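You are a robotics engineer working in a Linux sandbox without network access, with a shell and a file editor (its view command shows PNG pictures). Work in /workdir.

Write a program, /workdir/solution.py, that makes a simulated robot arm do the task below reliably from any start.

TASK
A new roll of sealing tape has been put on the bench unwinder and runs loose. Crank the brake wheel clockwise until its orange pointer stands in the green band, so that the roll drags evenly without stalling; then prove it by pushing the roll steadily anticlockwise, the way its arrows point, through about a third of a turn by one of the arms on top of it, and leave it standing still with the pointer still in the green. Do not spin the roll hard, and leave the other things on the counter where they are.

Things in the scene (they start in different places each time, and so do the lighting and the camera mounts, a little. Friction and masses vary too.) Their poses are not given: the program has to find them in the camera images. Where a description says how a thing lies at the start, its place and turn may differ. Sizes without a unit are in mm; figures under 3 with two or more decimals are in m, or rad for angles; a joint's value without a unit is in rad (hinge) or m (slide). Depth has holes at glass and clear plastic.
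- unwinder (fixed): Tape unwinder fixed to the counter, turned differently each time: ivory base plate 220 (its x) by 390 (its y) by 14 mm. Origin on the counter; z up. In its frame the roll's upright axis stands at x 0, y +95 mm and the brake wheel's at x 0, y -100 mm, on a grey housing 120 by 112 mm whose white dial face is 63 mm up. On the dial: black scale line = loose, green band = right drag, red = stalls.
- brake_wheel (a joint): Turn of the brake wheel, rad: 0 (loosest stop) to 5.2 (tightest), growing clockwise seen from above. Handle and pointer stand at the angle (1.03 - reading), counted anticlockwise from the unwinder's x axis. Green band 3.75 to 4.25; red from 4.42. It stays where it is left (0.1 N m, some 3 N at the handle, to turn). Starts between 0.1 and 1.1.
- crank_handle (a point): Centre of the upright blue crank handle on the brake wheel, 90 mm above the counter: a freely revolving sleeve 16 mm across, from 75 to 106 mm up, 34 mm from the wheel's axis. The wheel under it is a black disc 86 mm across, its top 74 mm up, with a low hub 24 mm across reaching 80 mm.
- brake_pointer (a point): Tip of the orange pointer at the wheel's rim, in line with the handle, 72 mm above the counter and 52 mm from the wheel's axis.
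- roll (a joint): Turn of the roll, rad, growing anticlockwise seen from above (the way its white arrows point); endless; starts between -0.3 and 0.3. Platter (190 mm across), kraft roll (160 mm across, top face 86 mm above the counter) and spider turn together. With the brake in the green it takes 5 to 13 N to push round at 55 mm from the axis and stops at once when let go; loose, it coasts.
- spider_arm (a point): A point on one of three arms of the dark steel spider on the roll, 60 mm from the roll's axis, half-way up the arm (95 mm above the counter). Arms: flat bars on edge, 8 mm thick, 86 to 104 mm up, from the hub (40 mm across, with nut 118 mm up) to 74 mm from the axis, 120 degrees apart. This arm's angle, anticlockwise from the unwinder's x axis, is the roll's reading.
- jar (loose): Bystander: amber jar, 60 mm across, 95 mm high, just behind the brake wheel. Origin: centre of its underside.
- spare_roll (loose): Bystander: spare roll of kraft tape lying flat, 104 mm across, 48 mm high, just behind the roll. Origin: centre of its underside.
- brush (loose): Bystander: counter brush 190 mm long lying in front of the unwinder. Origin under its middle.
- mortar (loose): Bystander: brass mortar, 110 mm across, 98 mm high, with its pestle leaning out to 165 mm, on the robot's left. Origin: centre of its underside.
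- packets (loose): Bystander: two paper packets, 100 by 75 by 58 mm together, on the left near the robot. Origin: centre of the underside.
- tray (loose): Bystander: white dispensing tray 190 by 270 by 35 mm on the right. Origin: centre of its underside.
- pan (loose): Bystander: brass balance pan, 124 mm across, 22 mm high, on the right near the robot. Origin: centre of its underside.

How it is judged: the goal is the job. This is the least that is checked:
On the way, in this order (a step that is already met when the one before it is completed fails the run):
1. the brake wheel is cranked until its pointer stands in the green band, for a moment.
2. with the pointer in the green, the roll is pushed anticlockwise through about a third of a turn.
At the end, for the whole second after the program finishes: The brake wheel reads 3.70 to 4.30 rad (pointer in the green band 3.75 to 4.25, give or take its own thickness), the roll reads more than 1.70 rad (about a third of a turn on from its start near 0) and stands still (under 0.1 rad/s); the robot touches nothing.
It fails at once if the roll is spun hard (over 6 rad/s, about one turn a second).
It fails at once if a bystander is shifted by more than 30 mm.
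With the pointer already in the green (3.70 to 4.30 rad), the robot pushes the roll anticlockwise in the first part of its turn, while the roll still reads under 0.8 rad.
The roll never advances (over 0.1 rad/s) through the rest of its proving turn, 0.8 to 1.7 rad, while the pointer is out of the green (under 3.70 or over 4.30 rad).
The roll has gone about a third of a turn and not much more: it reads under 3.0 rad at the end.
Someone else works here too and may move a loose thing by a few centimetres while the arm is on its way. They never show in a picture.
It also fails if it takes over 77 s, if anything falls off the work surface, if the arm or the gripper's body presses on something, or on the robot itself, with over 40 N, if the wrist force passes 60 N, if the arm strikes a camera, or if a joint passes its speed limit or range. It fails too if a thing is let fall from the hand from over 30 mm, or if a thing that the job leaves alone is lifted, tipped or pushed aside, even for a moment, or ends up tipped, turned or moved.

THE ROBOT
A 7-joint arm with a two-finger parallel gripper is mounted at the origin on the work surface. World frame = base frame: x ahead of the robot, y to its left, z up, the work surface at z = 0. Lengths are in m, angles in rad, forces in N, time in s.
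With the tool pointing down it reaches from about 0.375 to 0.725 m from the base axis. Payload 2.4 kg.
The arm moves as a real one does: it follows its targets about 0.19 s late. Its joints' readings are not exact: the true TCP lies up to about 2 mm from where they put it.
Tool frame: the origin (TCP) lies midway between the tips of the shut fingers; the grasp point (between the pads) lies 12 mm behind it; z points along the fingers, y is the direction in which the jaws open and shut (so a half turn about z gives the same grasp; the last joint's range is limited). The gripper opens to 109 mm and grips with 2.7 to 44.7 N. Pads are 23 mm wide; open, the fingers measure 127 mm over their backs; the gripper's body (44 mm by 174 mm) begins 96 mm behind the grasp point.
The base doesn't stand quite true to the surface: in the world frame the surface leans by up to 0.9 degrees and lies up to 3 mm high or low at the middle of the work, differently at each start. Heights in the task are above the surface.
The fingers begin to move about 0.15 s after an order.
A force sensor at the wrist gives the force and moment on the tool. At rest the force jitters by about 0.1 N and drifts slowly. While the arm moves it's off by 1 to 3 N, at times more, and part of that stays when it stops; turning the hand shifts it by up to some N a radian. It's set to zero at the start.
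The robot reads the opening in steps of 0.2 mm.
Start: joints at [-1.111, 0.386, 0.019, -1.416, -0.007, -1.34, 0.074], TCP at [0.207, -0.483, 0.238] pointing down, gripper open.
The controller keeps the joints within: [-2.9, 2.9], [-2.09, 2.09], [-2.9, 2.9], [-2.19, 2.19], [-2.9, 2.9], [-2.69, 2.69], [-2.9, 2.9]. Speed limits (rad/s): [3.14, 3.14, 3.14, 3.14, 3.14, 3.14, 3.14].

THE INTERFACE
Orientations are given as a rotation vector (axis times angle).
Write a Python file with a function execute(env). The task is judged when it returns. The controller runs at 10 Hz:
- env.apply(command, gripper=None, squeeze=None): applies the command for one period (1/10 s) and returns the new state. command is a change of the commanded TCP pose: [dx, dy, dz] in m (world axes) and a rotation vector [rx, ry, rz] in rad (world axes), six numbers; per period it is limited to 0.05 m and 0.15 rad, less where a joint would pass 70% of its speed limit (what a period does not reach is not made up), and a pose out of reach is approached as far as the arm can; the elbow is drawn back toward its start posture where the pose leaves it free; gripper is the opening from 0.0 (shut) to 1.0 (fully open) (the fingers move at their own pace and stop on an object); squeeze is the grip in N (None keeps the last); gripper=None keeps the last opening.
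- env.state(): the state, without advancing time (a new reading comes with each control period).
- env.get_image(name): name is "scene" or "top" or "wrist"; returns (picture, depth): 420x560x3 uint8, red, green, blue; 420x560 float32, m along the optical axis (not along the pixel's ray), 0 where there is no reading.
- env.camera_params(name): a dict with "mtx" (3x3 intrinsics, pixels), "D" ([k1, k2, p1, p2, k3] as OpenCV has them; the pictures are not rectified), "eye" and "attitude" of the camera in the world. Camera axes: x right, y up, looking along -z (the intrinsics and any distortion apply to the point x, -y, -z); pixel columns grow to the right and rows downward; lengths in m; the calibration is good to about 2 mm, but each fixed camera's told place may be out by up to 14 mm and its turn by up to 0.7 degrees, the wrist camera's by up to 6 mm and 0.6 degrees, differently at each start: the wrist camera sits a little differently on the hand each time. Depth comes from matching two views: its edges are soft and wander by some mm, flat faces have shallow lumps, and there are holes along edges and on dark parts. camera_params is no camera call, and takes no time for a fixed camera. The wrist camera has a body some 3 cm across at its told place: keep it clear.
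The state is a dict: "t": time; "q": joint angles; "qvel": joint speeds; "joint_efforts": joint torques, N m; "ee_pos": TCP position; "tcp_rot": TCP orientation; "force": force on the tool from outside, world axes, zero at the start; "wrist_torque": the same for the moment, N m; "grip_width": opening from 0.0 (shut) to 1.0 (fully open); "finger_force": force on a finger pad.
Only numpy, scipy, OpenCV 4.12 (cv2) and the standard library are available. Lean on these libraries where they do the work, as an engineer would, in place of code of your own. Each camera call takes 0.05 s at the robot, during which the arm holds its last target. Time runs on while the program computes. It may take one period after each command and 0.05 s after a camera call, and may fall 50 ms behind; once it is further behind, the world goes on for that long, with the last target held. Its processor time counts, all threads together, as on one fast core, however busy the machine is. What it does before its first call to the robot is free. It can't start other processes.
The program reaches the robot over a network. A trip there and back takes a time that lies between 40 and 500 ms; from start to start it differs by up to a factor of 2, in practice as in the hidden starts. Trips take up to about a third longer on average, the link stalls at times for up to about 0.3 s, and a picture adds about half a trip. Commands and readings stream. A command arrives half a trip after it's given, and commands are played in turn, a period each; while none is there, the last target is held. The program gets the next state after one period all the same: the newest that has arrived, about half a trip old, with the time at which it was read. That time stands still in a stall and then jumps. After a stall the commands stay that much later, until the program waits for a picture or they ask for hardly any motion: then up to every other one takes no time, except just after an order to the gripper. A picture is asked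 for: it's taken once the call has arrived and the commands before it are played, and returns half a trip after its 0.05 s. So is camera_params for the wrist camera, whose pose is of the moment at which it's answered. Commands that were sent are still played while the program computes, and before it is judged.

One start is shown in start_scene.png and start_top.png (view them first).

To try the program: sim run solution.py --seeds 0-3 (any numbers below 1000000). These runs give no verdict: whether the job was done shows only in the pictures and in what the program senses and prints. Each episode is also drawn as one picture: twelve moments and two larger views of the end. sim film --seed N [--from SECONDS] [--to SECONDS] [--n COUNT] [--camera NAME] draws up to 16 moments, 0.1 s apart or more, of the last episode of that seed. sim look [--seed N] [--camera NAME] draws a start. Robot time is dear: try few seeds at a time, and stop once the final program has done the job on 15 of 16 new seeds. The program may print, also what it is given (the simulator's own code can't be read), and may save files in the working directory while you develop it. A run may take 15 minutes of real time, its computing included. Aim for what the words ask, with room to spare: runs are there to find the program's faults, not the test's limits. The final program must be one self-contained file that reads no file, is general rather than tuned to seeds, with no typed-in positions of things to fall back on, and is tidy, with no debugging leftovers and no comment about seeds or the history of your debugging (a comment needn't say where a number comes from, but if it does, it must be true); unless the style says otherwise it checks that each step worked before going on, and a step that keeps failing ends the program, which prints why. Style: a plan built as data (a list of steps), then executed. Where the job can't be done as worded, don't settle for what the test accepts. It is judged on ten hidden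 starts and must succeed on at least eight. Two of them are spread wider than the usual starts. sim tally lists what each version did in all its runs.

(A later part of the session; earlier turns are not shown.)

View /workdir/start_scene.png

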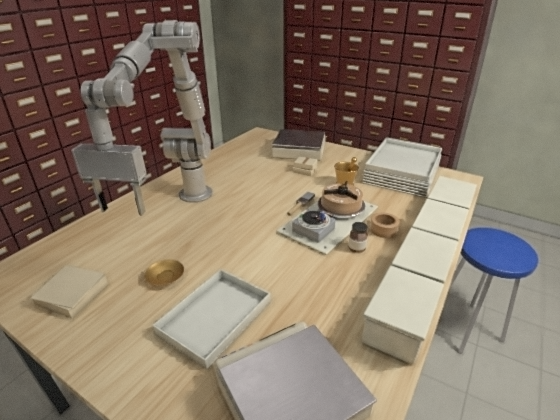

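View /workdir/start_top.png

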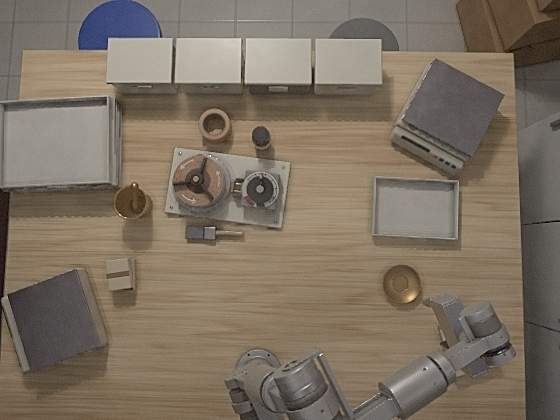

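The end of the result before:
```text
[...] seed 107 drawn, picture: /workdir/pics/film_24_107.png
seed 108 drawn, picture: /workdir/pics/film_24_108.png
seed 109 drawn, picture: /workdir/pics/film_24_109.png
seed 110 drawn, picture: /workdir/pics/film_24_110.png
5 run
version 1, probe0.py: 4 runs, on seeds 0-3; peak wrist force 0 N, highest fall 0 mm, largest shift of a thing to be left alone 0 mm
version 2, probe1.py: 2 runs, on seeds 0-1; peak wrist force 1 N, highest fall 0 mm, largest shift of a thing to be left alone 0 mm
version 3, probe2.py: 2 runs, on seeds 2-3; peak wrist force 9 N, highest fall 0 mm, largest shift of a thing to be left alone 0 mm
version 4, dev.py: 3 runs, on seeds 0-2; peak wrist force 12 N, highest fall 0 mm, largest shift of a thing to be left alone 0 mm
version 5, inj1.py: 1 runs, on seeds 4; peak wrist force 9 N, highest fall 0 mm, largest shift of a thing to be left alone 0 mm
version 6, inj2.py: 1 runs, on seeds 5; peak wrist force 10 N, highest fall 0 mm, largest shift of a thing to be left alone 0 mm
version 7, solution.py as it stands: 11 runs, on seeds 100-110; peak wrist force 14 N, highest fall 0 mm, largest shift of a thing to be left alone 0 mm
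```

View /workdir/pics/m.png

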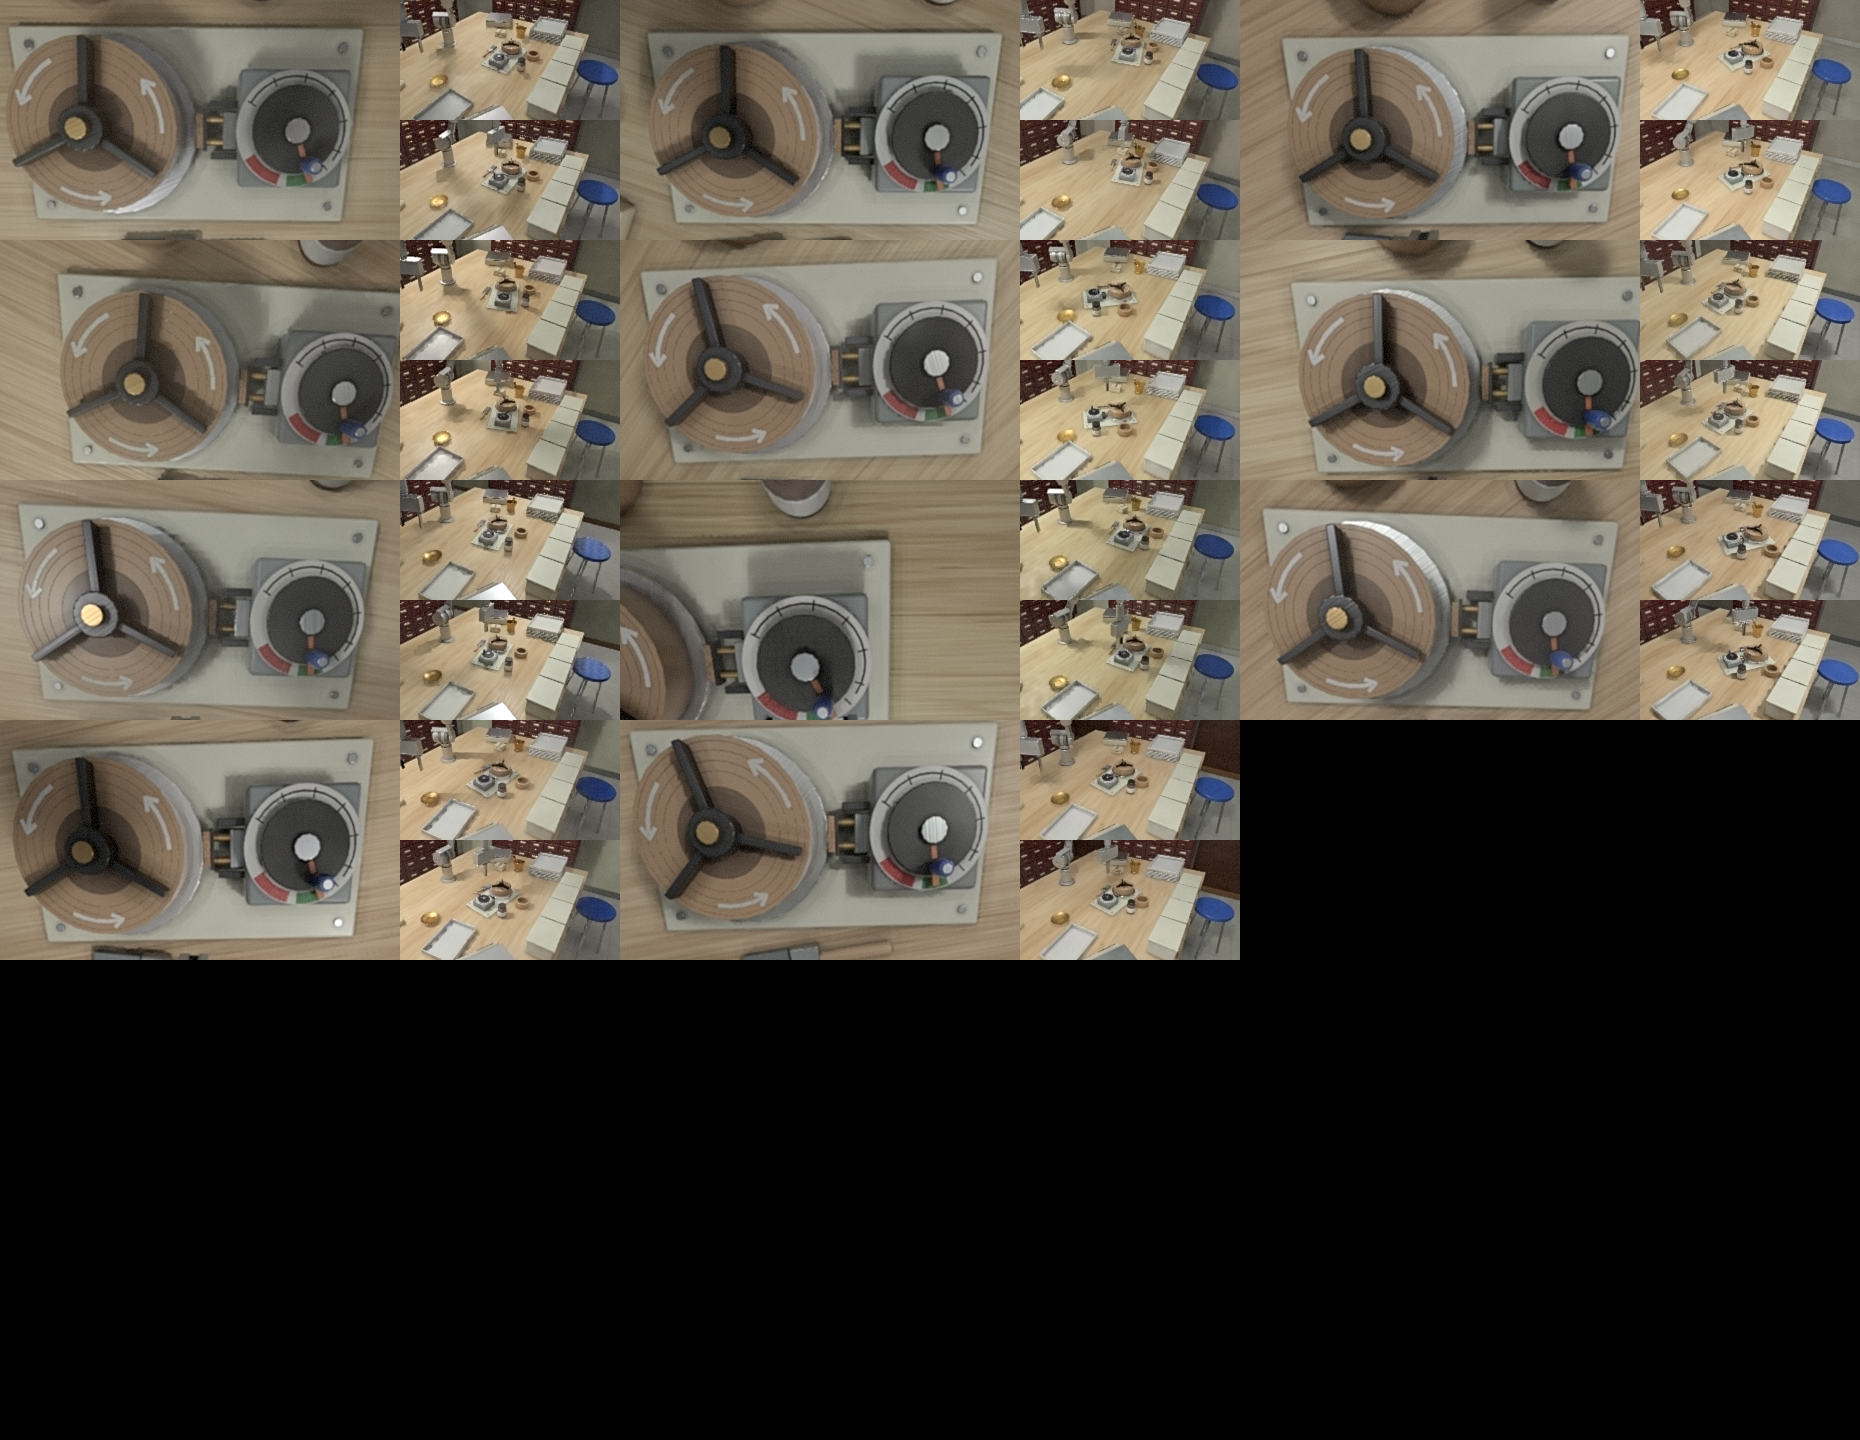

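```bash
cd /workdir; cat solution.py wrap.py > dev.py; sim run dev.py --seeds 107 | tee out.txt; cat > err.py <<'E'
import pickle,sys,numpy as np
from scipy.spatial.transform import Rotation as R
np.set_printoptions(precision=1,suppress=True,linewidth=200)
log,shots=pickle.load(open(f'data/r_{sys.argv[1]}.pkl','rb'));s0=shots[1][3];p=s0['ee_pos'].copy();r=R.from_rotvec(s0['tcp_rot'])
for i,(c,g,s) in enumerate(log):
    if s['t']<=s0['t']:continue
    p+=c[:3];r=R.from_rotvec(c[3:])*r
    if i%4==0 and s['t']<float(sys.argv[2]):print(round(s['t'],1),p*1e3,'err',(s['ee_pos']-p)*1e3,(R.from_rotvec(s['tcp_rot'])*r.inv()).as_rotvec()*1e3,'F',s['force']-s0['force'],round(s['grip_width']*109,1),np.degrees(s['q']))
E
python3 err.py $(awk '/tag/{print $2}' out.txt) 30; echo; python3 err.py 0.40676 20
```

```text
seed 107: ran (28.18 s, 0.3 s of it while the program computed)
  peaks (forces smoothed over 0.04 s; joint_speed as a share of its limit): {'wrist_N': 12.19, 'joint_speed': 0.14}
  printed:
    tag 0.40507
    find the unwinder: at x 0.602 m, y 0.062 m, turned 0.00 rad
    measure it: brake at 0.75 rad, roll at -0.20 rad
    crank the brake into the green: try failed, the arm did not reach its target
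    Stopped, could not crank the brake into the green: the arm did not reach its target
seed 107 drawn, picture: /workdir/pics/film_25_107.png
1 run
6.3 [526.   84.3 192.5] err [ 0.3 -1.9  0. ] [-0.2 -0.  -3.8] F [-0.4  0.6  0.2] 105.0 [  5.1  23.1  11.3 -87.1  -5.  -70.1  17.3]
6.7 [526.   84.3 192.5] err [ 0.1 -1.1 -0. ] [-0.2 -0.  -2.1] F [-0.   0.5 -0.1] 49.3 [  6.2  23.3   9.9 -86.8  -4.4 -70.1  16.8]
7.1 [529.4  81.5 191. ] err [-3.2  1.7  1.5] [-0.3 -0.1 -2. ] F [-0.1  0.5 -0.1] 45.9 [  7.1  23.4   8.6 -86.6  -3.9 -70.1  16.3]
7.5 [576.6  42.3 169.3] err [-43.8  39.1  20.1] [-0.3 -1.6  7.5] F [-0.5  0.6  0.2] 45.9 [  7.5  24.4   7.5 -85.5  -3.5 -70.1  15. ]
7.9 [633.9  -5.3 143. ] err [-51.9  43.9  24.3] [-0.9 -2.3  0.9] F [ 0.7  0.8 -0.3] 45.9 [  3.1  30.6   6.9 -79.   -3.8 -70.4  10.3]
8.3 [644.  -13.7 138.3] err [-9.4  4.1  4.5] [-1.  -3.7 -8.9] F [-0.3  0.1 -0.4] 45.9 [ -1.5  37.8   7.1 -70.4  -4.7 -71.9   6.1]
8.7 [644.  -13.7 138.3] err [ 0.3 -1.7  0.2] [-0.2 -1.  -2.7] F [-0.2  0.4  0.3] 45.9 [ -1.9  39.3   7.2 -68.2  -4.8 -72.7   5.2]
9.1 [644.  -13.7 132.6] err [-0.2 -1.2  5.8] [-0.3  0.9 -2.1] F [-0.2  0.3  0.2] 45.9 [ -1.7  39.4   6.8 -68.1  -4.5 -72.8   5. ]
9.5 [644.  -13.7 114.2] err [ 0.9 -1.1 17.9] [-0.1 -1.6 -2.2] F [0.6 0.5 0.7] 45.9 [ -1.5  39.7   6.3 -68.6  -4.3 -71.8   4.9]
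9.9 [644.  -13.7  95. ] err [ 0.2 -1.1 18.5] [-0.2  0.1 -2.1] F [-0.5  0.3 -0.6] 45.9 [ -1.2  40.6   5.9 -70.1  -4.1 -69.5   4.8]
10.3 [644.  -13.7  85.3] err [ 0.1 -1.1  9.3] [-0.2  0.2 -2.1] F [-0.5  0.4  0. ] 45.9 [ -1.   41.5   5.5 -71.6  -3.9 -67.1   4.7]
10.7 [644.  -13.7  85.3] err [ 0.1 -1.1  0.5] [-0.2 -0.  -2.1] F [-0.   0.3  0. ] 45.9 [ -0.9  42.    5.2 -72.2  -3.8 -66.    4.6]
11.1 [644.  -13.7  85.3] err [ 0.  -1.1 -0. ] [-0.2  0.2 -2.1] F [-0.   0.3  0.2] 45.9 [ -0.8  42.1   5.  -72.2  -3.7 -65.9   4.5]
11.5 [644.  -13.7  85.3] err [-0.2 -1.  -0.2] [-0.   0.7 -2.4] F [0.1 1.1 0.2] 15.7 [ -0.7  42.1   4.9 -72.2  -3.6 -65.9   4.5]
11.9 [644.4 -15.   85.3] err [-0.6  0.3 -0.3] [-0.2  0.4 -2.2] F [-0.1  0.5  1.3] 15.7 [ -0.7  42.1   4.8 -72.2  -3.5 -65.9   4.4]
12.3 [645.7 -22.9  85.3] err [-1.8  8.2 -0.2] [-0.2  2.2 -0.8] F [-1.9  0.8  1.3] 15.7 [ -0.6  42.2   4.7 -72.   -3.4 -66.1   4.3]
12.7 [644.8 -32.3  85.3] err [ 0.5 10.7 -0.2] [ 2.5  1.4 -0.3] F [-3.3  3.7  1.6] 15.7 [ -1.3  42.3   4.6 -71.7  -3.3 -66.2   3.5]
13.1 [641.3 -41.   85.3] err [ 3.4  8.7 -0.1] [ 2.2  2.  -1.6] F [-6.1  5.   2.7] 15.7 [ -2.2  42.4   4.6 -71.7  -3.2 -66.2   2.6]
13.5 [635.6 -48.4  85.2] err [ 6.7  9.1 -0.2] [3.2 1.2 0.2] F [-6.1  6.5  9.1] 15.7 [ -2.8  42.1   4.5 -72.2  -3.1 -65.9   1.8]
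13.9 [628.1 -54.   85.2] err [10.   8.  -0.1] [ 4.  -2.9  1.1] F [-2.9  6.7  7.6] 15.7 [ -3.4  41.5   4.3 -73.3  -2.9 -65.1   1. ]
14.3 [619.3 -57.4  85.2] err [12.9  5.6 -0. ] [ 3.2 -6.6  1.3] F [-0.7  6.7  6.1] 15.7 [ -3.8  40.8   4.  -74.7  -2.7 -64.2   0.3]
14.7 [610.  -58.2  85.2] err [15.6  2.4  0.1] [  2.1 -12.5   1.1] F [1.4 5.5 5.1] 15.7 [ -4.   39.9   3.7 -76.5  -2.5 -62.9  -0.1]
15.1 [600.8 -56.5  85.2] err [12.3 -2.4  0.2] [ 0.2 -6.4 -1.6] F [2.8 5.3 4.9] 15.7 [ -4.   38.8   3.2 -78.7  -2.3 -62.2  -0.4]
15.5 [592.4 -52.2  85.3] err [11.8 -5.9  0.2] [ 0.8 -8.1 -3.5] F [4.1 4.8 4.3] 15.7 [ -3.9  37.8   2.9 -80.6  -2.  -61.2  -0.4]
15.9 [585.5 -45.9  85.3] err [10.6 -9.4  0.2] [-1.2 -9.2 -4. ] F [5.3 3.8 2.7] 15.7 [ -3.4  36.9   2.5 -82.4  -1.8 -60.2  -0.2]
16.3 [580.6 -37.9  85.3] err [  8.9 -12.9   0.3] [-3.6 -9.4 -5. ] F [5.3 1.3 1.9] 15.7 [ -2.7  36.2   2.2 -83.8  -1.8 -59.5   0.2]
16.7 [578.5 -31.7  85.3] err [  5.6 -13.5   0.3] [-6.3 -8.3 -6.6] F [ 5.1 -0.2  1.9] 15.7 [ -1.9  35.7   1.9 -84.9  -1.7 -59.    0.9]
17.1 [578.4 -31.2  85.3] err [  3.2 -10.2   0.3] [ -5.8  -7.6 -10.8] F [5.3 0.1 1.9] 15.7 [ -1.5  35.4   1.8 -85.3  -1.6 -58.9   1.4]
17.5 [578.4 -31.2  85.3] err [ 3.  -9.7  0.2] [ -5.9  -7.4 -11.1] F [ 5.1 -0.2  1.3] 15.7 [ -1.4  35.4   1.8 -85.3  -1.6 -58.9   1.5]
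17.9 [578.4 -31.2  85.3] err [ 2.9 -9.6  0.3] [ -5.8  -7.4 -11.5] F [ 5.2 -0.1  0.9] 15.7 [ -1.4  35.4   1.7 -85.3  -1.5 -58.8   1.5]
18.3 [578.4 -31.2  85.3] err [ 2.9 -9.6  0.3] [ -5.7  -7.4 -11.6] F [ 5.3 -0.1  0.6] 15.7 [ -1.3  35.4   1.7 -85.4  -1.5 -58.8   1.4]
18.7 [578.4 -31.2  85.3] err [ 2.9 -9.5  0.3] [ -5.6  -7.5 -11.6] F [ 5.3 -0.1  0.2] 15.7 [ -1.3  35.4   1.6 -85.4  -1.5 -58.8   1.4]
19.1 [578.4 -31.2  85.3] err [ 2.8 -9.4  0.3] [ -5.5  -7.5 -11.5] F [ 5.4 -0.1 -0.1] 15.7 [ -1.3  35.4   1.6 -85.4  -1.5 -58.8   1.4]
19.5 [578.4 -31.2  85.3] err [ 2.8 -9.4  0.3] [ -5.5  -7.5 -11.5] F [ 5.6 -0.1 -0.4] 15.7 [ -1.3  35.4   1.6 -85.4  -1.4 -58.8   1.4]
19.9 [578.4 -31.2  85.3] err [ 2.8 -9.4  0.3] [ -5.4  -7.5 -11.5] F [ 5.5 -0.2 -0.5] 15.7 [ -1.3  35.4   1.5 -85.4  -1.4 -58.8   1.4]
20.3 [578.4 -31.2  85.3] err [ 2.8 -9.3  0.3] [ -5.4  -7.5 -11.5] F [ 5.4 -0.1 -0.7] 15.7 [ -1.2  35.4   1.5 -85.4  -1.4 -58.8   1.4]
20.7 [578.4 -31.2  85.3] err [ 2.8 -9.3  0.3] [ -5.3  -7.6 -11.4] F [ 5.6 -0.3 -0.8] 15.7 [ -1.2  35.4   1.5 -85.4  -1.4 -58.8   1.4]
21.1 [578.4 -31.2  85.3] err [ 2.7 -9.3  0.3] [ -5.3  -7.6 -11.4] F [ 5.7 -0.1 -0.8] 15.7 [ -1.2  35.4   1.5 -85.4  -1.4 -58.8   1.4]
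21.5 [578.4 -31.2  85.3] err [-1.8 -4.3 -0.6] [-2.3  5.  -6. ] F [ 0.3 -0.   0.3] 45.7 [ -0.8  35.4   1.5 -85.5  -1.2 -59.4   1.3]
21.9 [578.4 -31.2  90.6] err [-0.7 -1.2 -5.8] [-0.6  2.3 -1.8] F [-0.2  0.4  0.1] 45.9 [ -0.6  35.4   1.6 -85.5  -1.1 -59.3   1.3]
22.3 [578.4 -31.2 120.4] err [ -0.5  -0.8 -28.5] [-0.3  1.3 -1.5] F [-0.1  0.2 -0.8] 45.9 [ -0.6  34.9   1.6 -85.   -1.1 -60.1   1.3]
22.7 [578.4 -31.2 138. ] err [  0.3  -0.3 -17.5] [ 0.1 -0.4 -1. ] F [0.3 1.  0.1] 45.9 [ -0.7  33.3   1.8 -82.8  -1.1 -63.9   1.3]
23.1 [578.4 -31.2 138. ] err [ 0.1 -1.  -0.8] [ 0.2 -0.1 -2.3] F [-0.1  0.6  0.1] 45.9 [ -0.8  32.4   1.9 -81.5  -1.1 -66.2   1.4]
23.5 [578.4 -31.2 138. ] err [ 0.1 -1.1 -0.1] [-0.1  0.1 -2.2] F [ 0.1  0.6 -0.2] 45.9 [ -0.9  32.3   1.9 -81.4  -1.1 -66.3   1.4]
23.9 [578.4 -31.2 138. ] err [ 0.1 -1.1  0. ] [-0.2 -0.  -2.2] F [ 0.1  0.5 -0.1] 45.9 [ -0.9  32.3   1.9 -81.4  -1.1 -66.3   1.4]
24.3 [578.4 -31.2 138. ] err [ 0.2 -1.1  0. ] [-0.2 -0.1 -2.2] F [-0.   0.5 -0.1] 45.9 [ -0.9  32.3   2.  -81.4  -1.2 -66.3   1.4]
24.7 [578.4 -31.2 138. ] err [ 0.2 -1.1  0. ] [-0.2 -0.1 -2.2] F [ 0.1  0.6 -0.2] 45.9 [ -0.9  32.3   2.  -81.4  -1.2 -66.3   1.4]
25.1 [578.4 -31.2 138. ] err [ 0.2 -1.1  0. ] [-0.2 -0.1 -2.2] F [ 0.1  0.5 -0.1] 45.9 [ -0.9  32.3   2.  -81.4  -1.2 -66.3   1.4]
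25.5 [578.4 -31.2 138. ] err [ 0.2 -1.1  0. ] [-0.2 -0.1 -2.1] F [ 0.   0.5 -0.1] 45.9 [ -0.9  32.3   2.  -81.4  -1.2 -66.3   1.4]
25.9 [578.4 -31.2 138. ] err [ 0.2 -1.1  0.1] [-0.2 -0.1 -2.2] F [ 0.   0.4 -0.1] 45.9 [ -0.9  32.3   2.  -81.4  -1.2 -66.3   1.4]
26.3 [578.4 -31.2 138. ] err [ 0.2 -1.1  0. ] [-0.2 -0.1 -2.2] F [ 0.1  0.5 -0. ] 45.9 [ -0.9  32.3   2.  -81.4  -1.2 -66.3   1.4]
26.7 [578.4 -31.2 138. ] err [ 0.2 -1.1  0.1] [-0.2 -0.2 -2.2] F [ 0.1  0.4 -0.1] 45.9 [ -0.9  32.3   2.  -81.4  -1.2 -66.3   1.4]

5.2 [522.   78.5 190.2] err [ 0.1  0.  -0. ] [ 0.2 -0.3 -0.1] F [ 0.1 -0.1  0. ] 100.0 [  3.4  22.6  13.2 -88.3  -5.6 -69.7  37.9]
5.6 [522.   78.5 190.2] err [ 0.1  0.1 -0. ] [ 0.2 -0.3  0.1] F [ 0.1  0.1 -0.1] 47.7 [  4.6  22.7  11.6 -88.   -5.  -69.7  37.3]
6.0 [523.4  74.6 188.8] err [-1.3  3.9  1.4] [ 0.  -0.3 -0.1] F [0.1 0.  0. ] 45.9 [  5.7  22.9  10.  -87.7  -4.4 -69.7  36.7]
6.4 [543.6  20.6 168.7] err [-17.8  49.4  17.8] [-0.8 -0.8  1.7] F [-0.4  0.3 -0.4] 45.9 [  5.8  23.5   8.5 -87.4  -3.8 -69.3  35. ]
6.8 [568.1 -44.9 144.3] err [-19.7  54.7  20.1] [-1.7 -0.4  0.5] F [2.  1.1 0.9] 45.9 [  0.4  26.8   6.7 -86.   -3.4 -67.4  27.7]
7.2 [572.4 -56.5 140. ] err [-3.4  6.9  3.2] [-0.3 -0.  -5.1] F [ 0.5  0.5 -0.2] 45.9 [ -5.   30.6   5.7 -83.3  -3.2 -66.2  21.5]
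7.6 [572.4 -56.5 140. ] err [0.2 1.6 0.2] [ 0.3 -0.5  2.4] F [0.1 0.  0. ] 45.9 [ -5.1  31.2   5.2 -82.7  -2.9 -66.1  20.3]
8.0 [572.4 -56.5 140. ] err [0.1 0.2 0. ] [ 0.2 -0.4  0.3] F [-0.   0.2 -0.2] 45.9 [ -5.   31.3   4.7 -82.6  -2.6 -66.1  20.1]
8.4 [572.4 -56.5 130.3] err [0.6 0.  9. ] [ 0.1 -1.3 -0.1] F [ 0.2  0.1 -0.1] 45.9 [ -4.7  31.4   4.3 -82.6  -2.4 -66.   19.9]
8.8 [572.4 -56.5 111.1] err [ 0.6  0.1 16.4] [ 0.2 -1.2  0. ] F [ 0.2 -0.4  0. ] 45.9 [ -4.5  32.1   3.8 -83.5  -2.2 -64.4  19.7]
9.2 [572.4 -56.5  92.8] err [ 0.2  0.1 15.5] [ 0.2 -0.4  0. ] F [ 0.5  0.1 -1. ] 45.9 [ -4.2  33.2   3.4 -85.   -2.1 -61.8  19.6]
9.6 [572.4 -56.5  87. ] err [0.1 0.1 4.5] [ 0.2 -0.2  0. ] F [ 0.  -0.2 -0.3] 45.9 [ -4.   34.3   3.  -86.2  -2.  -59.6  19.5]
10.0 [572.4 -56.5  87. ] err [0.2 0.1 0.2] [ 0.2 -0.5  0. ] F [-0.   0.2 -0.1] 45.9 [ -3.8  34.6   2.8 -86.4  -1.8 -59.   19.4]
10.4 [572.4 -56.5  87. ] err [-0.1  0.1 -0.2] [0.2 0.2 0. ] F [ 0.   0.2 -0.1] 45.9 [ -3.7  34.6   2.6 -86.4  -1.7 -59.   19.3]
10.8 [572.4 -56.5  87. ] err [-0.3  0.1 -0.3] [0.3 0.3 0. ] F [0.4 0.3 0.1] 15.7 [ -3.6  34.7   2.4 -86.4  -1.6 -59.   19.2]
11.2 [572.2 -59.3  87. ] err [-0.1  2.9 -0.2] [0.4 0.6 0. ] F [ 0.   0.1 -0.1] 15.7 [ -3.5  34.7   2.3 -86.4  -1.5 -59.   19.1]
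11.6 [570.  -67.9  86.9] err [ 2.  10.8 -0.2] [3.2 0.6 4.4] F [ 0.2  3.5 -0.7] 15.7 [ -3.6  34.7   2.2 -86.3  -1.3 -59.   18.6]
12.0 [565.4 -76.   86.8] err [ 4.3  7.8 -0.3] [0.9 2.1 0.7] F [-1.8  4.1  5. ] 15.7 [ -4.5  34.7   2.  -86.4  -1.2 -59.   17.7]
12.4 [558.7 -82.5  86.7] err [ 6.2  6.1 -0.3] [ 0.6 -0.3  0.4] F [-0.5  4.9  2.4] 15.7 [ -5.2  34.3   1.7 -87.3  -1.1 -58.5  16.8]
12.8 [550.6 -87.   86.7] err [ 8.   4.3 -0.3] [ 0.6 -2.2  0.2] F [0.4 5.1 0.5] 15.7 [ -5.8  33.7   1.5 -88.4  -0.9 -57.8  15.9]
13.2 [541.5 -89.2  86.7] err [ 8.5  1.8 -0.2] [-0.  -1.4  0. ] F [ 2.   4.  -2.8] 15.7 [ -6.1  33.    1.2 -89.8  -0.7 -57.2  15.3]
13.6 [532.2 -88.7  86.7] err [ 8.3 -0.7 -0.2] [-0.2 -0.8 -0.3] F [ 3.2  3.  -4.4] 15.7 [ -6.2  32.1   0.8 -91.4  -0.5 -56.5  14.8]
14.0 [523.3 -85.8  86.7] err [ 8.2 -3.2 -0.2] [ 1.  -1.4 -1.8] F [ 3.7  3.8 -6.1] 15.7 [ -6.1  31.2   0.6 -93.   -0.3 -55.7  14.6]
14.4 [515.6 -80.5  86.7] err [ 7.8 -5.7 -0.2] [ 0.2 -2.9 -1.2] F [ 5.3  3.2 -7.3] 15.7 [ -5.7  30.3   0.3 -94.6  -0.1 -54.9  14.7]
14.8 [509.6 -73.4  86.8] err [ 6.6 -8.2 -0.2] [-1.  -4.  -1.6] F [ 6.   2.5 -8.7] 15.7 [ -5.   29.6  -0.  -96.1  -0.  -54.1  15. ]
15.2 [505.8 -64.9  86.9] err [  4.8 -10.7  -0.2] [-2.7 -4.4 -2.4] F [ 6.7  1.5 -9.8] 15.7 [ -4.2  28.9  -0.3 -97.2   0.  -53.6  15.7]
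15.6 [504.4 -55.6  87. ] err [  2.3 -13.   -0.2] [-4.8 -3.9 -3.5] F [ 6.  -0.8 -9.6] 15.7 [ -3.2  28.5  -0.5 -98.   -0.  -53.2  16.6]
16.0 [505.  -49.1  87. ] err [  0.  -14.1  -0.3] [ -6.4  -3.2 -10.9] F [  5.9  -2.8 -10.5] 15.7 [ -2.4  28.3  -0.7 -98.4  -0.  -53.1  17.6]
16.4 [505.  -48.7  87. ] err [-1.  -6.3 -0.2] [-5.5  0.7 -6.9] F [ 3.5 -3.6 -9.4] 15.7 [ -1.5  28.3  -0.8 -98.5   0.  -53.3  18.2]
16.8 [505.  -48.7  87. ] err [-0.5 -0.8 -0.2] [-1.4  0.4 -0.6] F [ 3.5 -3.8 -8.3] 15.7 [ -1.   28.2  -0.7 -98.5   0.3 -53.3  18.2]
17.2 [505.  -48.7  87. ] err [-0.4 -0.1 -0.2] [-1.   0.2  0.9] F [ 3.9 -3.8 -8. ] 15.7 [ -1.   28.2  -0.7 -98.5   0.3 -53.3  18.2]
17.6 [505.  -48.7  87. ] err [-0.5  4.7  0.5] [4.4 0.4 6.4] F [ 0.3 -0.1  0.4] 42.9 [ -0.6  28.2  -0.7 -98.4   0.7 -53.5  18. ]
18.0 [505.  -48.7  88.8] err [ 0.3  1.2 -0.7] [ 0.9 -2.1  1.7] F [-0.2  0.1 -0.1] 45.9 [ -0.8  28.2  -0.8 -98.4   0.5 -53.4  18. ]
18.4 [505.  -48.7 113.5] err [ -0.1   0.1 -24.6] [ 0.4  1.9 -0.3] F [ 0.   0.2 -0.6] 45.9 [ -0.9  28.2  -0.9 -98.1   0.5 -53.8  18. ]
18.8 [505.  -48.7 138.3] err [  0.2  -0.1 -24.1] [ 0.1  0.1 -0.3] F [0.5 0.3 0. ] 45.9 [ -0.9  26.4  -0.9 -96.3   0.5 -57.3  18.1]
19.2 [505.  -48.7 140. ] err [ 0.1 -0.4 -2.6] [-0.3 -0.6 -0.9] F [-0.1  0.3 -0.1] 45.9 [ -0.9  24.9  -0.9 -94.4   0.4 -60.6  18.2]
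19.6 [505.  -48.7 140. ] err [ 0.1  0.  -0.1] [ 0.1 -0.1 -0.1] F [ 0.   0.1 -0.4] 45.9 [ -0.9  24.7  -0.8 -94.2   0.4 -61.   18.2]
```

```bash
cd /workdir; python3 -c "
import pickle,numpy as np
np.set_printoptions(precision=2,suppress=True,linewidth=200)
for tag,T in (('0.40507',23),('0.40676',19)):
  log,_=pickle.load(open(f'data/r_{tag}.pkl','rb'))
  for c,g,s in log[::4]:
    if 10<s['t']<T:print(round(s['t'],1),s['joint_efforts'],s['force'],s['wrist_torque'],round(s['finger_force'],1))
  print()
"; python3 err.py 0.42082 38 | awk '$1>24' | cut -c1-110
```

```text
10.3 [  1.46 -22.38  -1.8    6.62  -0.06   0.22  -0.04] [ 0.21  1.51 -0.1 ] [-0.02  0.   -0.05] 0.0
10.7 [  1.47 -22.42  -1.84   6.54  -0.07   0.2   -0.04] [ 0.68  1.42 -0.14] [-0.03  0.01 -0.05] 0.0
11.1 [  1.46 -22.32  -1.86   6.85  -0.07   0.2   -0.02] [0.64 1.43 0.08] [-0.03  0.01 -0.05] 0.0
11.5 [  1.58 -22.2   -2.09   7.94  -0.14   0.2   -0.04] [0.8  2.22 0.06] [-0.04  0.02 -0.05] 14.0
11.9 [  1.3  -21.69  -1.95   9.52  -0.06  -0.    -0.04] [0.61 1.69 1.15] [ 0.01  0.01 -0.05] 14.0
12.3 [ -1.4  -21.82  -1.88  10.4   -0.16   0.4   -0.05] [-1.21  1.96  1.16] [ 0.03  0.42 -0.04] 14.0
12.7 [ -3.1  -21.75  -2.75  10.93  -1.45   1.05  -0.05] [-2.65  4.82  1.48] [ 0.56  0.72 -0.06] 14.0
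13.1 [ -3.99 -25.57  -4.02   8.2   -1.63   1.94  -0.05] [-5.45  6.1   2.6 ] [ 0.89  1.2  -0.05] 14.0
13.5 [ -5.11 -27.68  -4.66   6.44  -1.56   2.12  -0.06] [-5.4   7.6   8.99] [ 1.22  1.21 -0.05] 14.0
13.9 [ -5.37 -27.93  -5.13   5.69  -1.6    1.22  -0.05] [-2.17  7.89  7.45] [ 1.28  0.65 -0.05] 14.0
14.3 [ -5.07 -28.19  -5.1    4.99  -1.43   0.41  -0.06] [0.   7.81 5.91] [ 1.17  0.15 -0.04] 14.0
14.7 [ -4.64 -28.24  -4.85   4.56  -1.23  -0.07  -0.06] [2.08 6.67 4.99] [ 1.03 -0.16 -0.05] 14.0
15.1 [ -3.3  -27.75  -4.63   3.88  -1.04  -0.62  -0.04] [3.5  6.41 4.77] [ 0.89 -0.55 -0.04] 14.0
15.5 [ -1.3  -27.81  -5.     3.47  -1.09  -1.03   0.  ] [4.81 5.9  4.2 ] [ 0.94 -0.82 -0.04] 14.0
15.9 [ -0.56 -27.83  -4.32   3.23  -0.76  -1.32   0.04] [5.96 4.94 2.55] [ 0.66 -1.   -0.05] 14.0
16.3 [  0.34 -27.85  -3.4    3.19  -0.34  -1.42   0.04] [6.04 2.46 1.75] [ 0.34 -1.07 -0.03] 14.0
16.7 [  1.4  -27.84  -2.17   3.28   0.18  -1.36   0.03] [5.78 0.91 1.74] [-0.06 -1.02 -0.04] 14.0
17.1 [  1.48 -27.74  -2.18   3.3    0.22  -1.37   0.04] [5.94 1.24 1.75] [-0.06 -1.04 -0.04] 14.0
17.5 [  1.57 -27.6   -2.09   3.38   0.2   -1.34   0.03] [5.75 0.97 1.11] [-0.08 -1.03 -0.03] 14.0
17.9 [  1.54 -27.31  -2.16   3.53   0.18  -1.37  -0.04] [5.9  1.02 0.72] [-0.07 -1.04 -0.03] 14.0
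18.3 [  1.52 -27.08  -2.2    3.66   0.18  -1.4   -0.05] [6.01 1.03 0.47] [-0.07 -1.05 -0.03] 14.0
18.7 [  1.53 -26.87  -2.23   3.78   0.16  -1.42  -0.02] [5.98 1.06 0.1 ] [-0.07 -1.07 -0.03] 14.0
19.1 [  1.5  -26.69  -2.27   3.88   0.14  -1.44  -0.03] [ 6.06  1.01 -0.23] [-0.06 -1.08 -0.02] 14.0
19.5 [  1.49 -26.54  -2.3    3.96   0.13  -1.45  -0.05] [ 6.25  1.05 -0.53] [-0.06 -1.09 -0.03] 14.0
19.9 [  1.47 -26.41  -2.32   4.02   0.12  -1.47  -0.05] [ 6.22  0.98 -0.69] [-0.06 -1.11 -0.03] 14.0
20.3 [  1.47 -26.3   -2.36   4.09   0.12  -1.47  -0.04] [ 6.05  1.02 -0.84] [-0.05 -1.11 -0.04] 14.0
20.7 [  1.46 -26.21  -2.38   4.12   0.1   -1.48  -0.03] [ 6.33  0.87 -0.94] [-0.05 -1.11 -0.04] 14.0
21.1 [  1.45 -26.12  -2.39   4.18   0.1   -1.48  -0.04] [ 6.38  1.02 -0.95] [-0.05 -1.12 -0.03] 14.0
21.5 [  1.37 -28.15  -0.4    6.12  -0.04  -0.01  -0.01] [1.01 1.12 0.18] [-0.02  0.01 -0.04] 0.0
21.9 [  1.42 -29.28  -0.4    7.41  -0.04   0.19   0.02] [ 0.47  1.52 -0.04] [-0.01 -0.01 -0.05] 0.0
22.3 [  0.44 -29.64  -0.39   9.56  -0.05  -0.2    0.04] [ 0.57  1.36 -0.9 ] [-0.01  0.01 -0.03] 0.0
22.7 [ -1.25 -28.34  -0.31   9.61  -0.28  -0.2    0.04] [ 0.95  2.09 -0.08] [-0.02  0.01 -0.05] 0.0

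10.0 [  1.09 -19.29  -2.05   6.04  -0.06   0.19  -0.03] [0.07 0.71 0.13] [-0.01 -0.01 -0.  ] 0.0
10.4 [  1.09 -19.28  -2.06   6.82  -0.05   0.18  -0.04] [0.12 0.73 0.13] [-0.   -0.01 -0.01] 0.0
10.8 [  1.08 -19.05  -2.11   8.37  -0.09   0.07  -0.04] [0.49 0.85 0.4 ] [ 0.04 -0.1  -0.01] 14.0
11.2 [  1.   -19.28  -2.21   9.3   -0.15  -0.12  -0.04] [0.15 0.67 0.2 ] [ 0.08 -0.01 -0.  ] 14.0
11.6 [ -3.79 -19.74  -4.21   9.26  -0.95   0.2   -0.04] [ 0.34  4.04 -0.41] [ 0.68 -0.01 -0.  ] 14.0
12.0 [ -3.88 -26.72  -4.06   5.54  -1.11   0.84  -0.04] [-1.67  4.69  5.3 ] [0.9  0.33 0.  ] 14.0
12.4 [ -4.18 -27.48  -4.52   5.69  -1.15   0.44  -0.04] [-0.43  5.4   2.69] [0.96 0.08 0.  ] 14.0
12.8 [ -4.4  -28.35  -4.9    5.86  -1.27   0.18  -0.04] [0.48 5.64 0.76] [ 1.03 -0.09  0.  ] 14.0
13.2 [ -4.15 -29.33  -4.92   5.81  -1.19  -0.29  -0.04] [ 2.14  4.55 -2.52] [ 0.91 -0.4   0.  ] 14.0
13.6 [ -3.41 -29.99  -4.77   5.8   -1.07  -0.63  -0.03] [ 3.27  3.56 -4.11] [ 0.76 -0.63  0.01] 14.0
14.0 [ -1.16 -30.08  -5.36   5.63  -1.26  -0.9   -0.04] [ 3.85  4.34 -5.8 ] [ 0.89 -0.83  0.  ] 14.0
14.4 [ -0.9  -30.08  -5.18   5.32  -1.11  -1.27   0.06] [ 5.45  3.73 -7.05] [ 0.76 -1.05  0.01] 14.0
14.8 [ -0.41 -30.13  -4.75   5.09  -0.89  -1.56   0.05] [ 6.12  3.   -8.42] [ 0.55 -1.22  0.  ] 14.0
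15.2 [  0.26 -30.19  -4.07   4.98  -0.57  -1.73   0.04] [ 6.83  2.04 -9.52] [ 0.28 -1.31  0.01] 14.0
15.6 [  1.09 -30.17  -3.08   5.14  -0.17  -1.7    0.04] [ 6.09 -0.29 -9.37] [-0.04 -1.26  0.01] 14.0
16.0 [  2.02 -30.41  -2.07   5.34   0.01  -1.63   0.05] [  5.98  -2.25 -10.19] [-0.38 -1.18  0.01] 14.0
16.4 [  2.69 -30.03   0.28   6.72   0.52  -1.37   0.04] [ 3.62 -3.02 -9.12] [-0.58 -0.68 -0.01] 14.0
16.8 [  2.87 -29.27   0.35   8.17   0.7   -1.37  -0.05] [ 3.65 -3.26 -8.  ] [-0.71 -0.75 -0.01] 14.0
17.2 [  2.98 -28.85  -0.64   8.37   0.77  -1.38  -0.04] [ 3.96 -3.26 -7.7 ] [-0.74 -0.83 -0.01] 14.0
17.6 [ -0.92 -23.37  -1.9    8.72  -0.62   0.2    0.03] [0.35 0.48 0.63] [-0.01 -0.   -0.  ] 0.0
18.0 [ -1.51 -16.59  -2.09   8.77  -0.63   0.19   0.04] [-0.06  0.61  0.15] [-0.01 -0.01 -0.  ] 0.0
18.4 [ -1.41 -26.67  -2.2    8.99  -0.66  -0.24   0.02] [ 0.11  0.7  -0.36] [ 0.   -0.02 -0.  ] 0.0
18.8 [ -1.45 -24.69  -1.7    9.08  -0.65  -0.2    0.04] [0.62 0.83 0.28] [ 0.   -0.01  0.  ] 0.0

24.4 [577.1 204.2 146.1] err [ 0.2  0.3 -0.8] [-0.9  0.9 -0.3] F [4.4 1.  0.1] 0.5 [ 27.   37.7  -7.6 -71.8   
24.8 [577.1 204.2 143.3] err [ 0.4 -0.3  2.5] [-0.6  0.3 -1.4] F [4.2 1.1 0.1] 0.5 [ 26.3  37.4  -6.5 -72.1   
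25.2 [577.1 204.2 127.3] err [ 0.2 -0.5 17.3] [-0.3 -0.1 -1.4] F [4.4 0.6 0.4] 0.5 [ 25.5  37.1  -5.1 -72.5   
25.5 [577.1 204.2 108.5] err [ 0.5 -0.3 25.8] [ 1.  -3.  -1.3] F [ 4.8  0.8 -0. ] 0.5 [ 25.   37.3  -4.  -73.9
26.0 [577.1 204.2  99.1] err [ 0.2 -0.4 13.9] [-0.3 -0.2 -1.3] F [4.5 0.8 0.6] 0.5 [ 24.4  38.2  -3.  -75.7   
26.4 [577.1 204.2  99.1] err [ 0.1 -0.5  1.4] [-0.4  0.1 -1.3] F [4.5 0.6 0.1] 0.5 [ 24.   38.7  -2.2 -76.8   
26.8 [577.1 204.2  99.1] err [ 0.  -0.5 -0.7] [-0.9  1.1 -1.3] F [4.4 0.8 0.1] 0.5 [ 23.6  38.7  -1.5 -77.1   
27.2 [572.5 204.6  99.1] err [ 4.5 -0.9 -1.2] [ -1.3   1.8 -80.6] F [4.5 0.7 0.1] 0.5 [ 23.2  38.6  -0.8 -77.2
27.6 [563.4 204.2  99.1] err [10.7 -0.2 -0.1] [  -0.5    0.1 -185.4] F [ 4.5  1.2 -0.1] 0.5 [ 22.7  38.    0.4
28.0 [554.4 202.4  99.1] err [11.2  1.5  0.1] [  -0.3   -0.1 -196.1] F [ 4.2  1.1 -0.2] 0.5 [ 21.8  36.8   2.4
28.4 [545.8 199.2  99.1] err [12.7  4.1  0.2] [   2.2   -4.8 -198.2] F [ 6.5  2.9 -1.8] 0.5 [ 20.8  35.5   4.3
28.8 [537.8 194.7  99. ] err [11.9  6.2  0.3] [   2.7   -4.7 -197.9] F [ 5.8  3.  -2.1] 0.5 [ 19.9  34.3   5.8
29.2 [530.7 189.   98.9] err [10.8  8.2  0.4] [   3.4   -4.5 -197.5] F [ 6.2  2.8 -1.9] 0.5 [ 19.   33.2   7.2
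29.6 [524.6 182.2  98.8] err [ 9.5 10.2  0.4] [   4.2   -4.2 -200.5] F [ 4.3  4.3 -2.6] 0.5 [ 18.1  32.1   8.2
29.9 [519.6 174.6  98.6] err [ 7.9 12.1  0.5] [   4.9   -3.6 -203.5] F [ 3.5  4.6 -2. ] 0.5 [ 17.1  31.2   9.1
30.4 [515.9 166.2  98.5] err [ 5.5 13.3  0.6] [   5.5   -2.6 -196.7] F [ 1.9  3.9 -1.5] 0.5 [ 16.   30.3   9.9
30.8 [513.5 157.4  98.3] err [ 3.2 14.5  0.6] [   5.9   -1.2 -196.5] F [-0.2  4.5  0.2] 0.5 [ 14.9  29.5  10.5
31.2 [512.6 148.2  98.1] err [ 0.5 15.   0.7] [   5.7    0.7 -196.7] F [-1.8  4.   1.3] 0.5 [ 13.8  28.9  11. 
31.6 [513.2 139.1  97.9] err [-2.2 14.5  0.7] [   3.8    3.3 -196.6] F [-2.3  2.7  1.8] 0.5 [ 12.6  28.5  11.4
31.8 [515.2 130.2  97.7] err [-4.8 17.1  0.8] [   2.7    4.9 -253.3] F [-2.3  2.6  2.6] 0.5 [ 11.8  28.3  11.7
32.4 [518.5 121.7  97.6] err [-7.2 12.7  0.7] [   1.2    6.9 -200.9] F [-4.9  0.3  2.8] 0.5 [ 10.2  28.1  12.1
32.8 [523.2 113.8  97.4] err [-9.3 11.   0.7] [   0.6    7.  -198.1] F [-4.9 -0.5  2.4] 0.5 [  8.9  28.1  12.4
33.2 [528.2 107.8  97.3] err [-11.    9.    0.9] [   0.7    7.  -173.3] F [-3.2 -0.4 -0.8] 0.5 [  7.8  28.2  1
33.5 [529.1 106.8  97.2] err [-7.4  2.6  0.8] [ -0.4   8.2 -53.7] F [-4.9 -3.   0.6] 0.5 [  6.9  28.6  12.9 -9
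34.0 [529.1 106.8  97.2] err [-1.3 -3.2  0.6] [-2.6  2.4 -6. ] F [-5.8 -4.8  3.4] 0.5 [  7.2  29.   11.5 -94.3
34.4 [529.1 106.8  97.2] err [ 0.6 -0.3  0.1] [ 0.7 -1.5 -0.7] F [-3.2 -4.2  0.2] 0.5 [  8.4  29.3  10.  -93.9
34.8 [527.4 108.7  97.3] err [ 2.4 -2.1  0. ] [ 0.6 -1.6 43.1] F [-2.5 -4.2 -0.1] 0.5 [  9.4  29.5   8.7 -93.6
35.1 [522.7 114.6  97.4] err [ 6.9 -6.8  0.2] [  1.   -3.9 149.2] F [-0.3 -4.4  0. ] 0.5 [ 10.5  29.6   7.1 -9
35.6 [521.3 116.7  97.5] err [ 3.8 -3.4  0.6] [ 1.  -2.9 72.3] F [-0.4 -3.9  0.4] 0.5 [ 13.   29.6   4.5 -93.4
36.0 [521.3 116.7  97.5] err [ 0.7 -0.5  0.2] [ 0.5 -1.2  2.9] F [-0.8 -3.   0.2] 0.5 [ 14.4  29.7   3.  -93.4
36.4 [521.3 116.7 103.1] err [-0.1 -0.6 -5.8] [ 0.1  0.1 -1.7] F [-0.8 -3.1  0.1] 0.5 [ 14.7  29.7   2.5 -93.4
36.8 [521.3 116.7 133.2] err [ -0.7  -0.7 -34.7] [-0.7  3.2 -1.3] F [-0.8 -2.9 -0.1] 0.5 [ 15.   29.8   2.1 -9
37.1 [521.3 116.7 144.5] err [  0.2  -0.5 -19.6] [ 0.1  0.  -1.3] F [-1.4 -3.   0.3] 0.5 [ 15.1  28.1   2.  -9
37.6 [521.3 116.7 144.5] err [ 0.2 -0.4 -1. ] [ 0.3 -0.4 -1.3] F [-0.8 -3.  -0. ] 0.5 [ 15.2  27.    1.8 -89.6
38.0 [520.8 116.  145.5] err [ 0.6  0.3 -1. ] [ 0.2 -0.3 18.1] F [-0.7 -3.   0.3] 0.5 [ 15.3  27.    1.6 -89.4
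```

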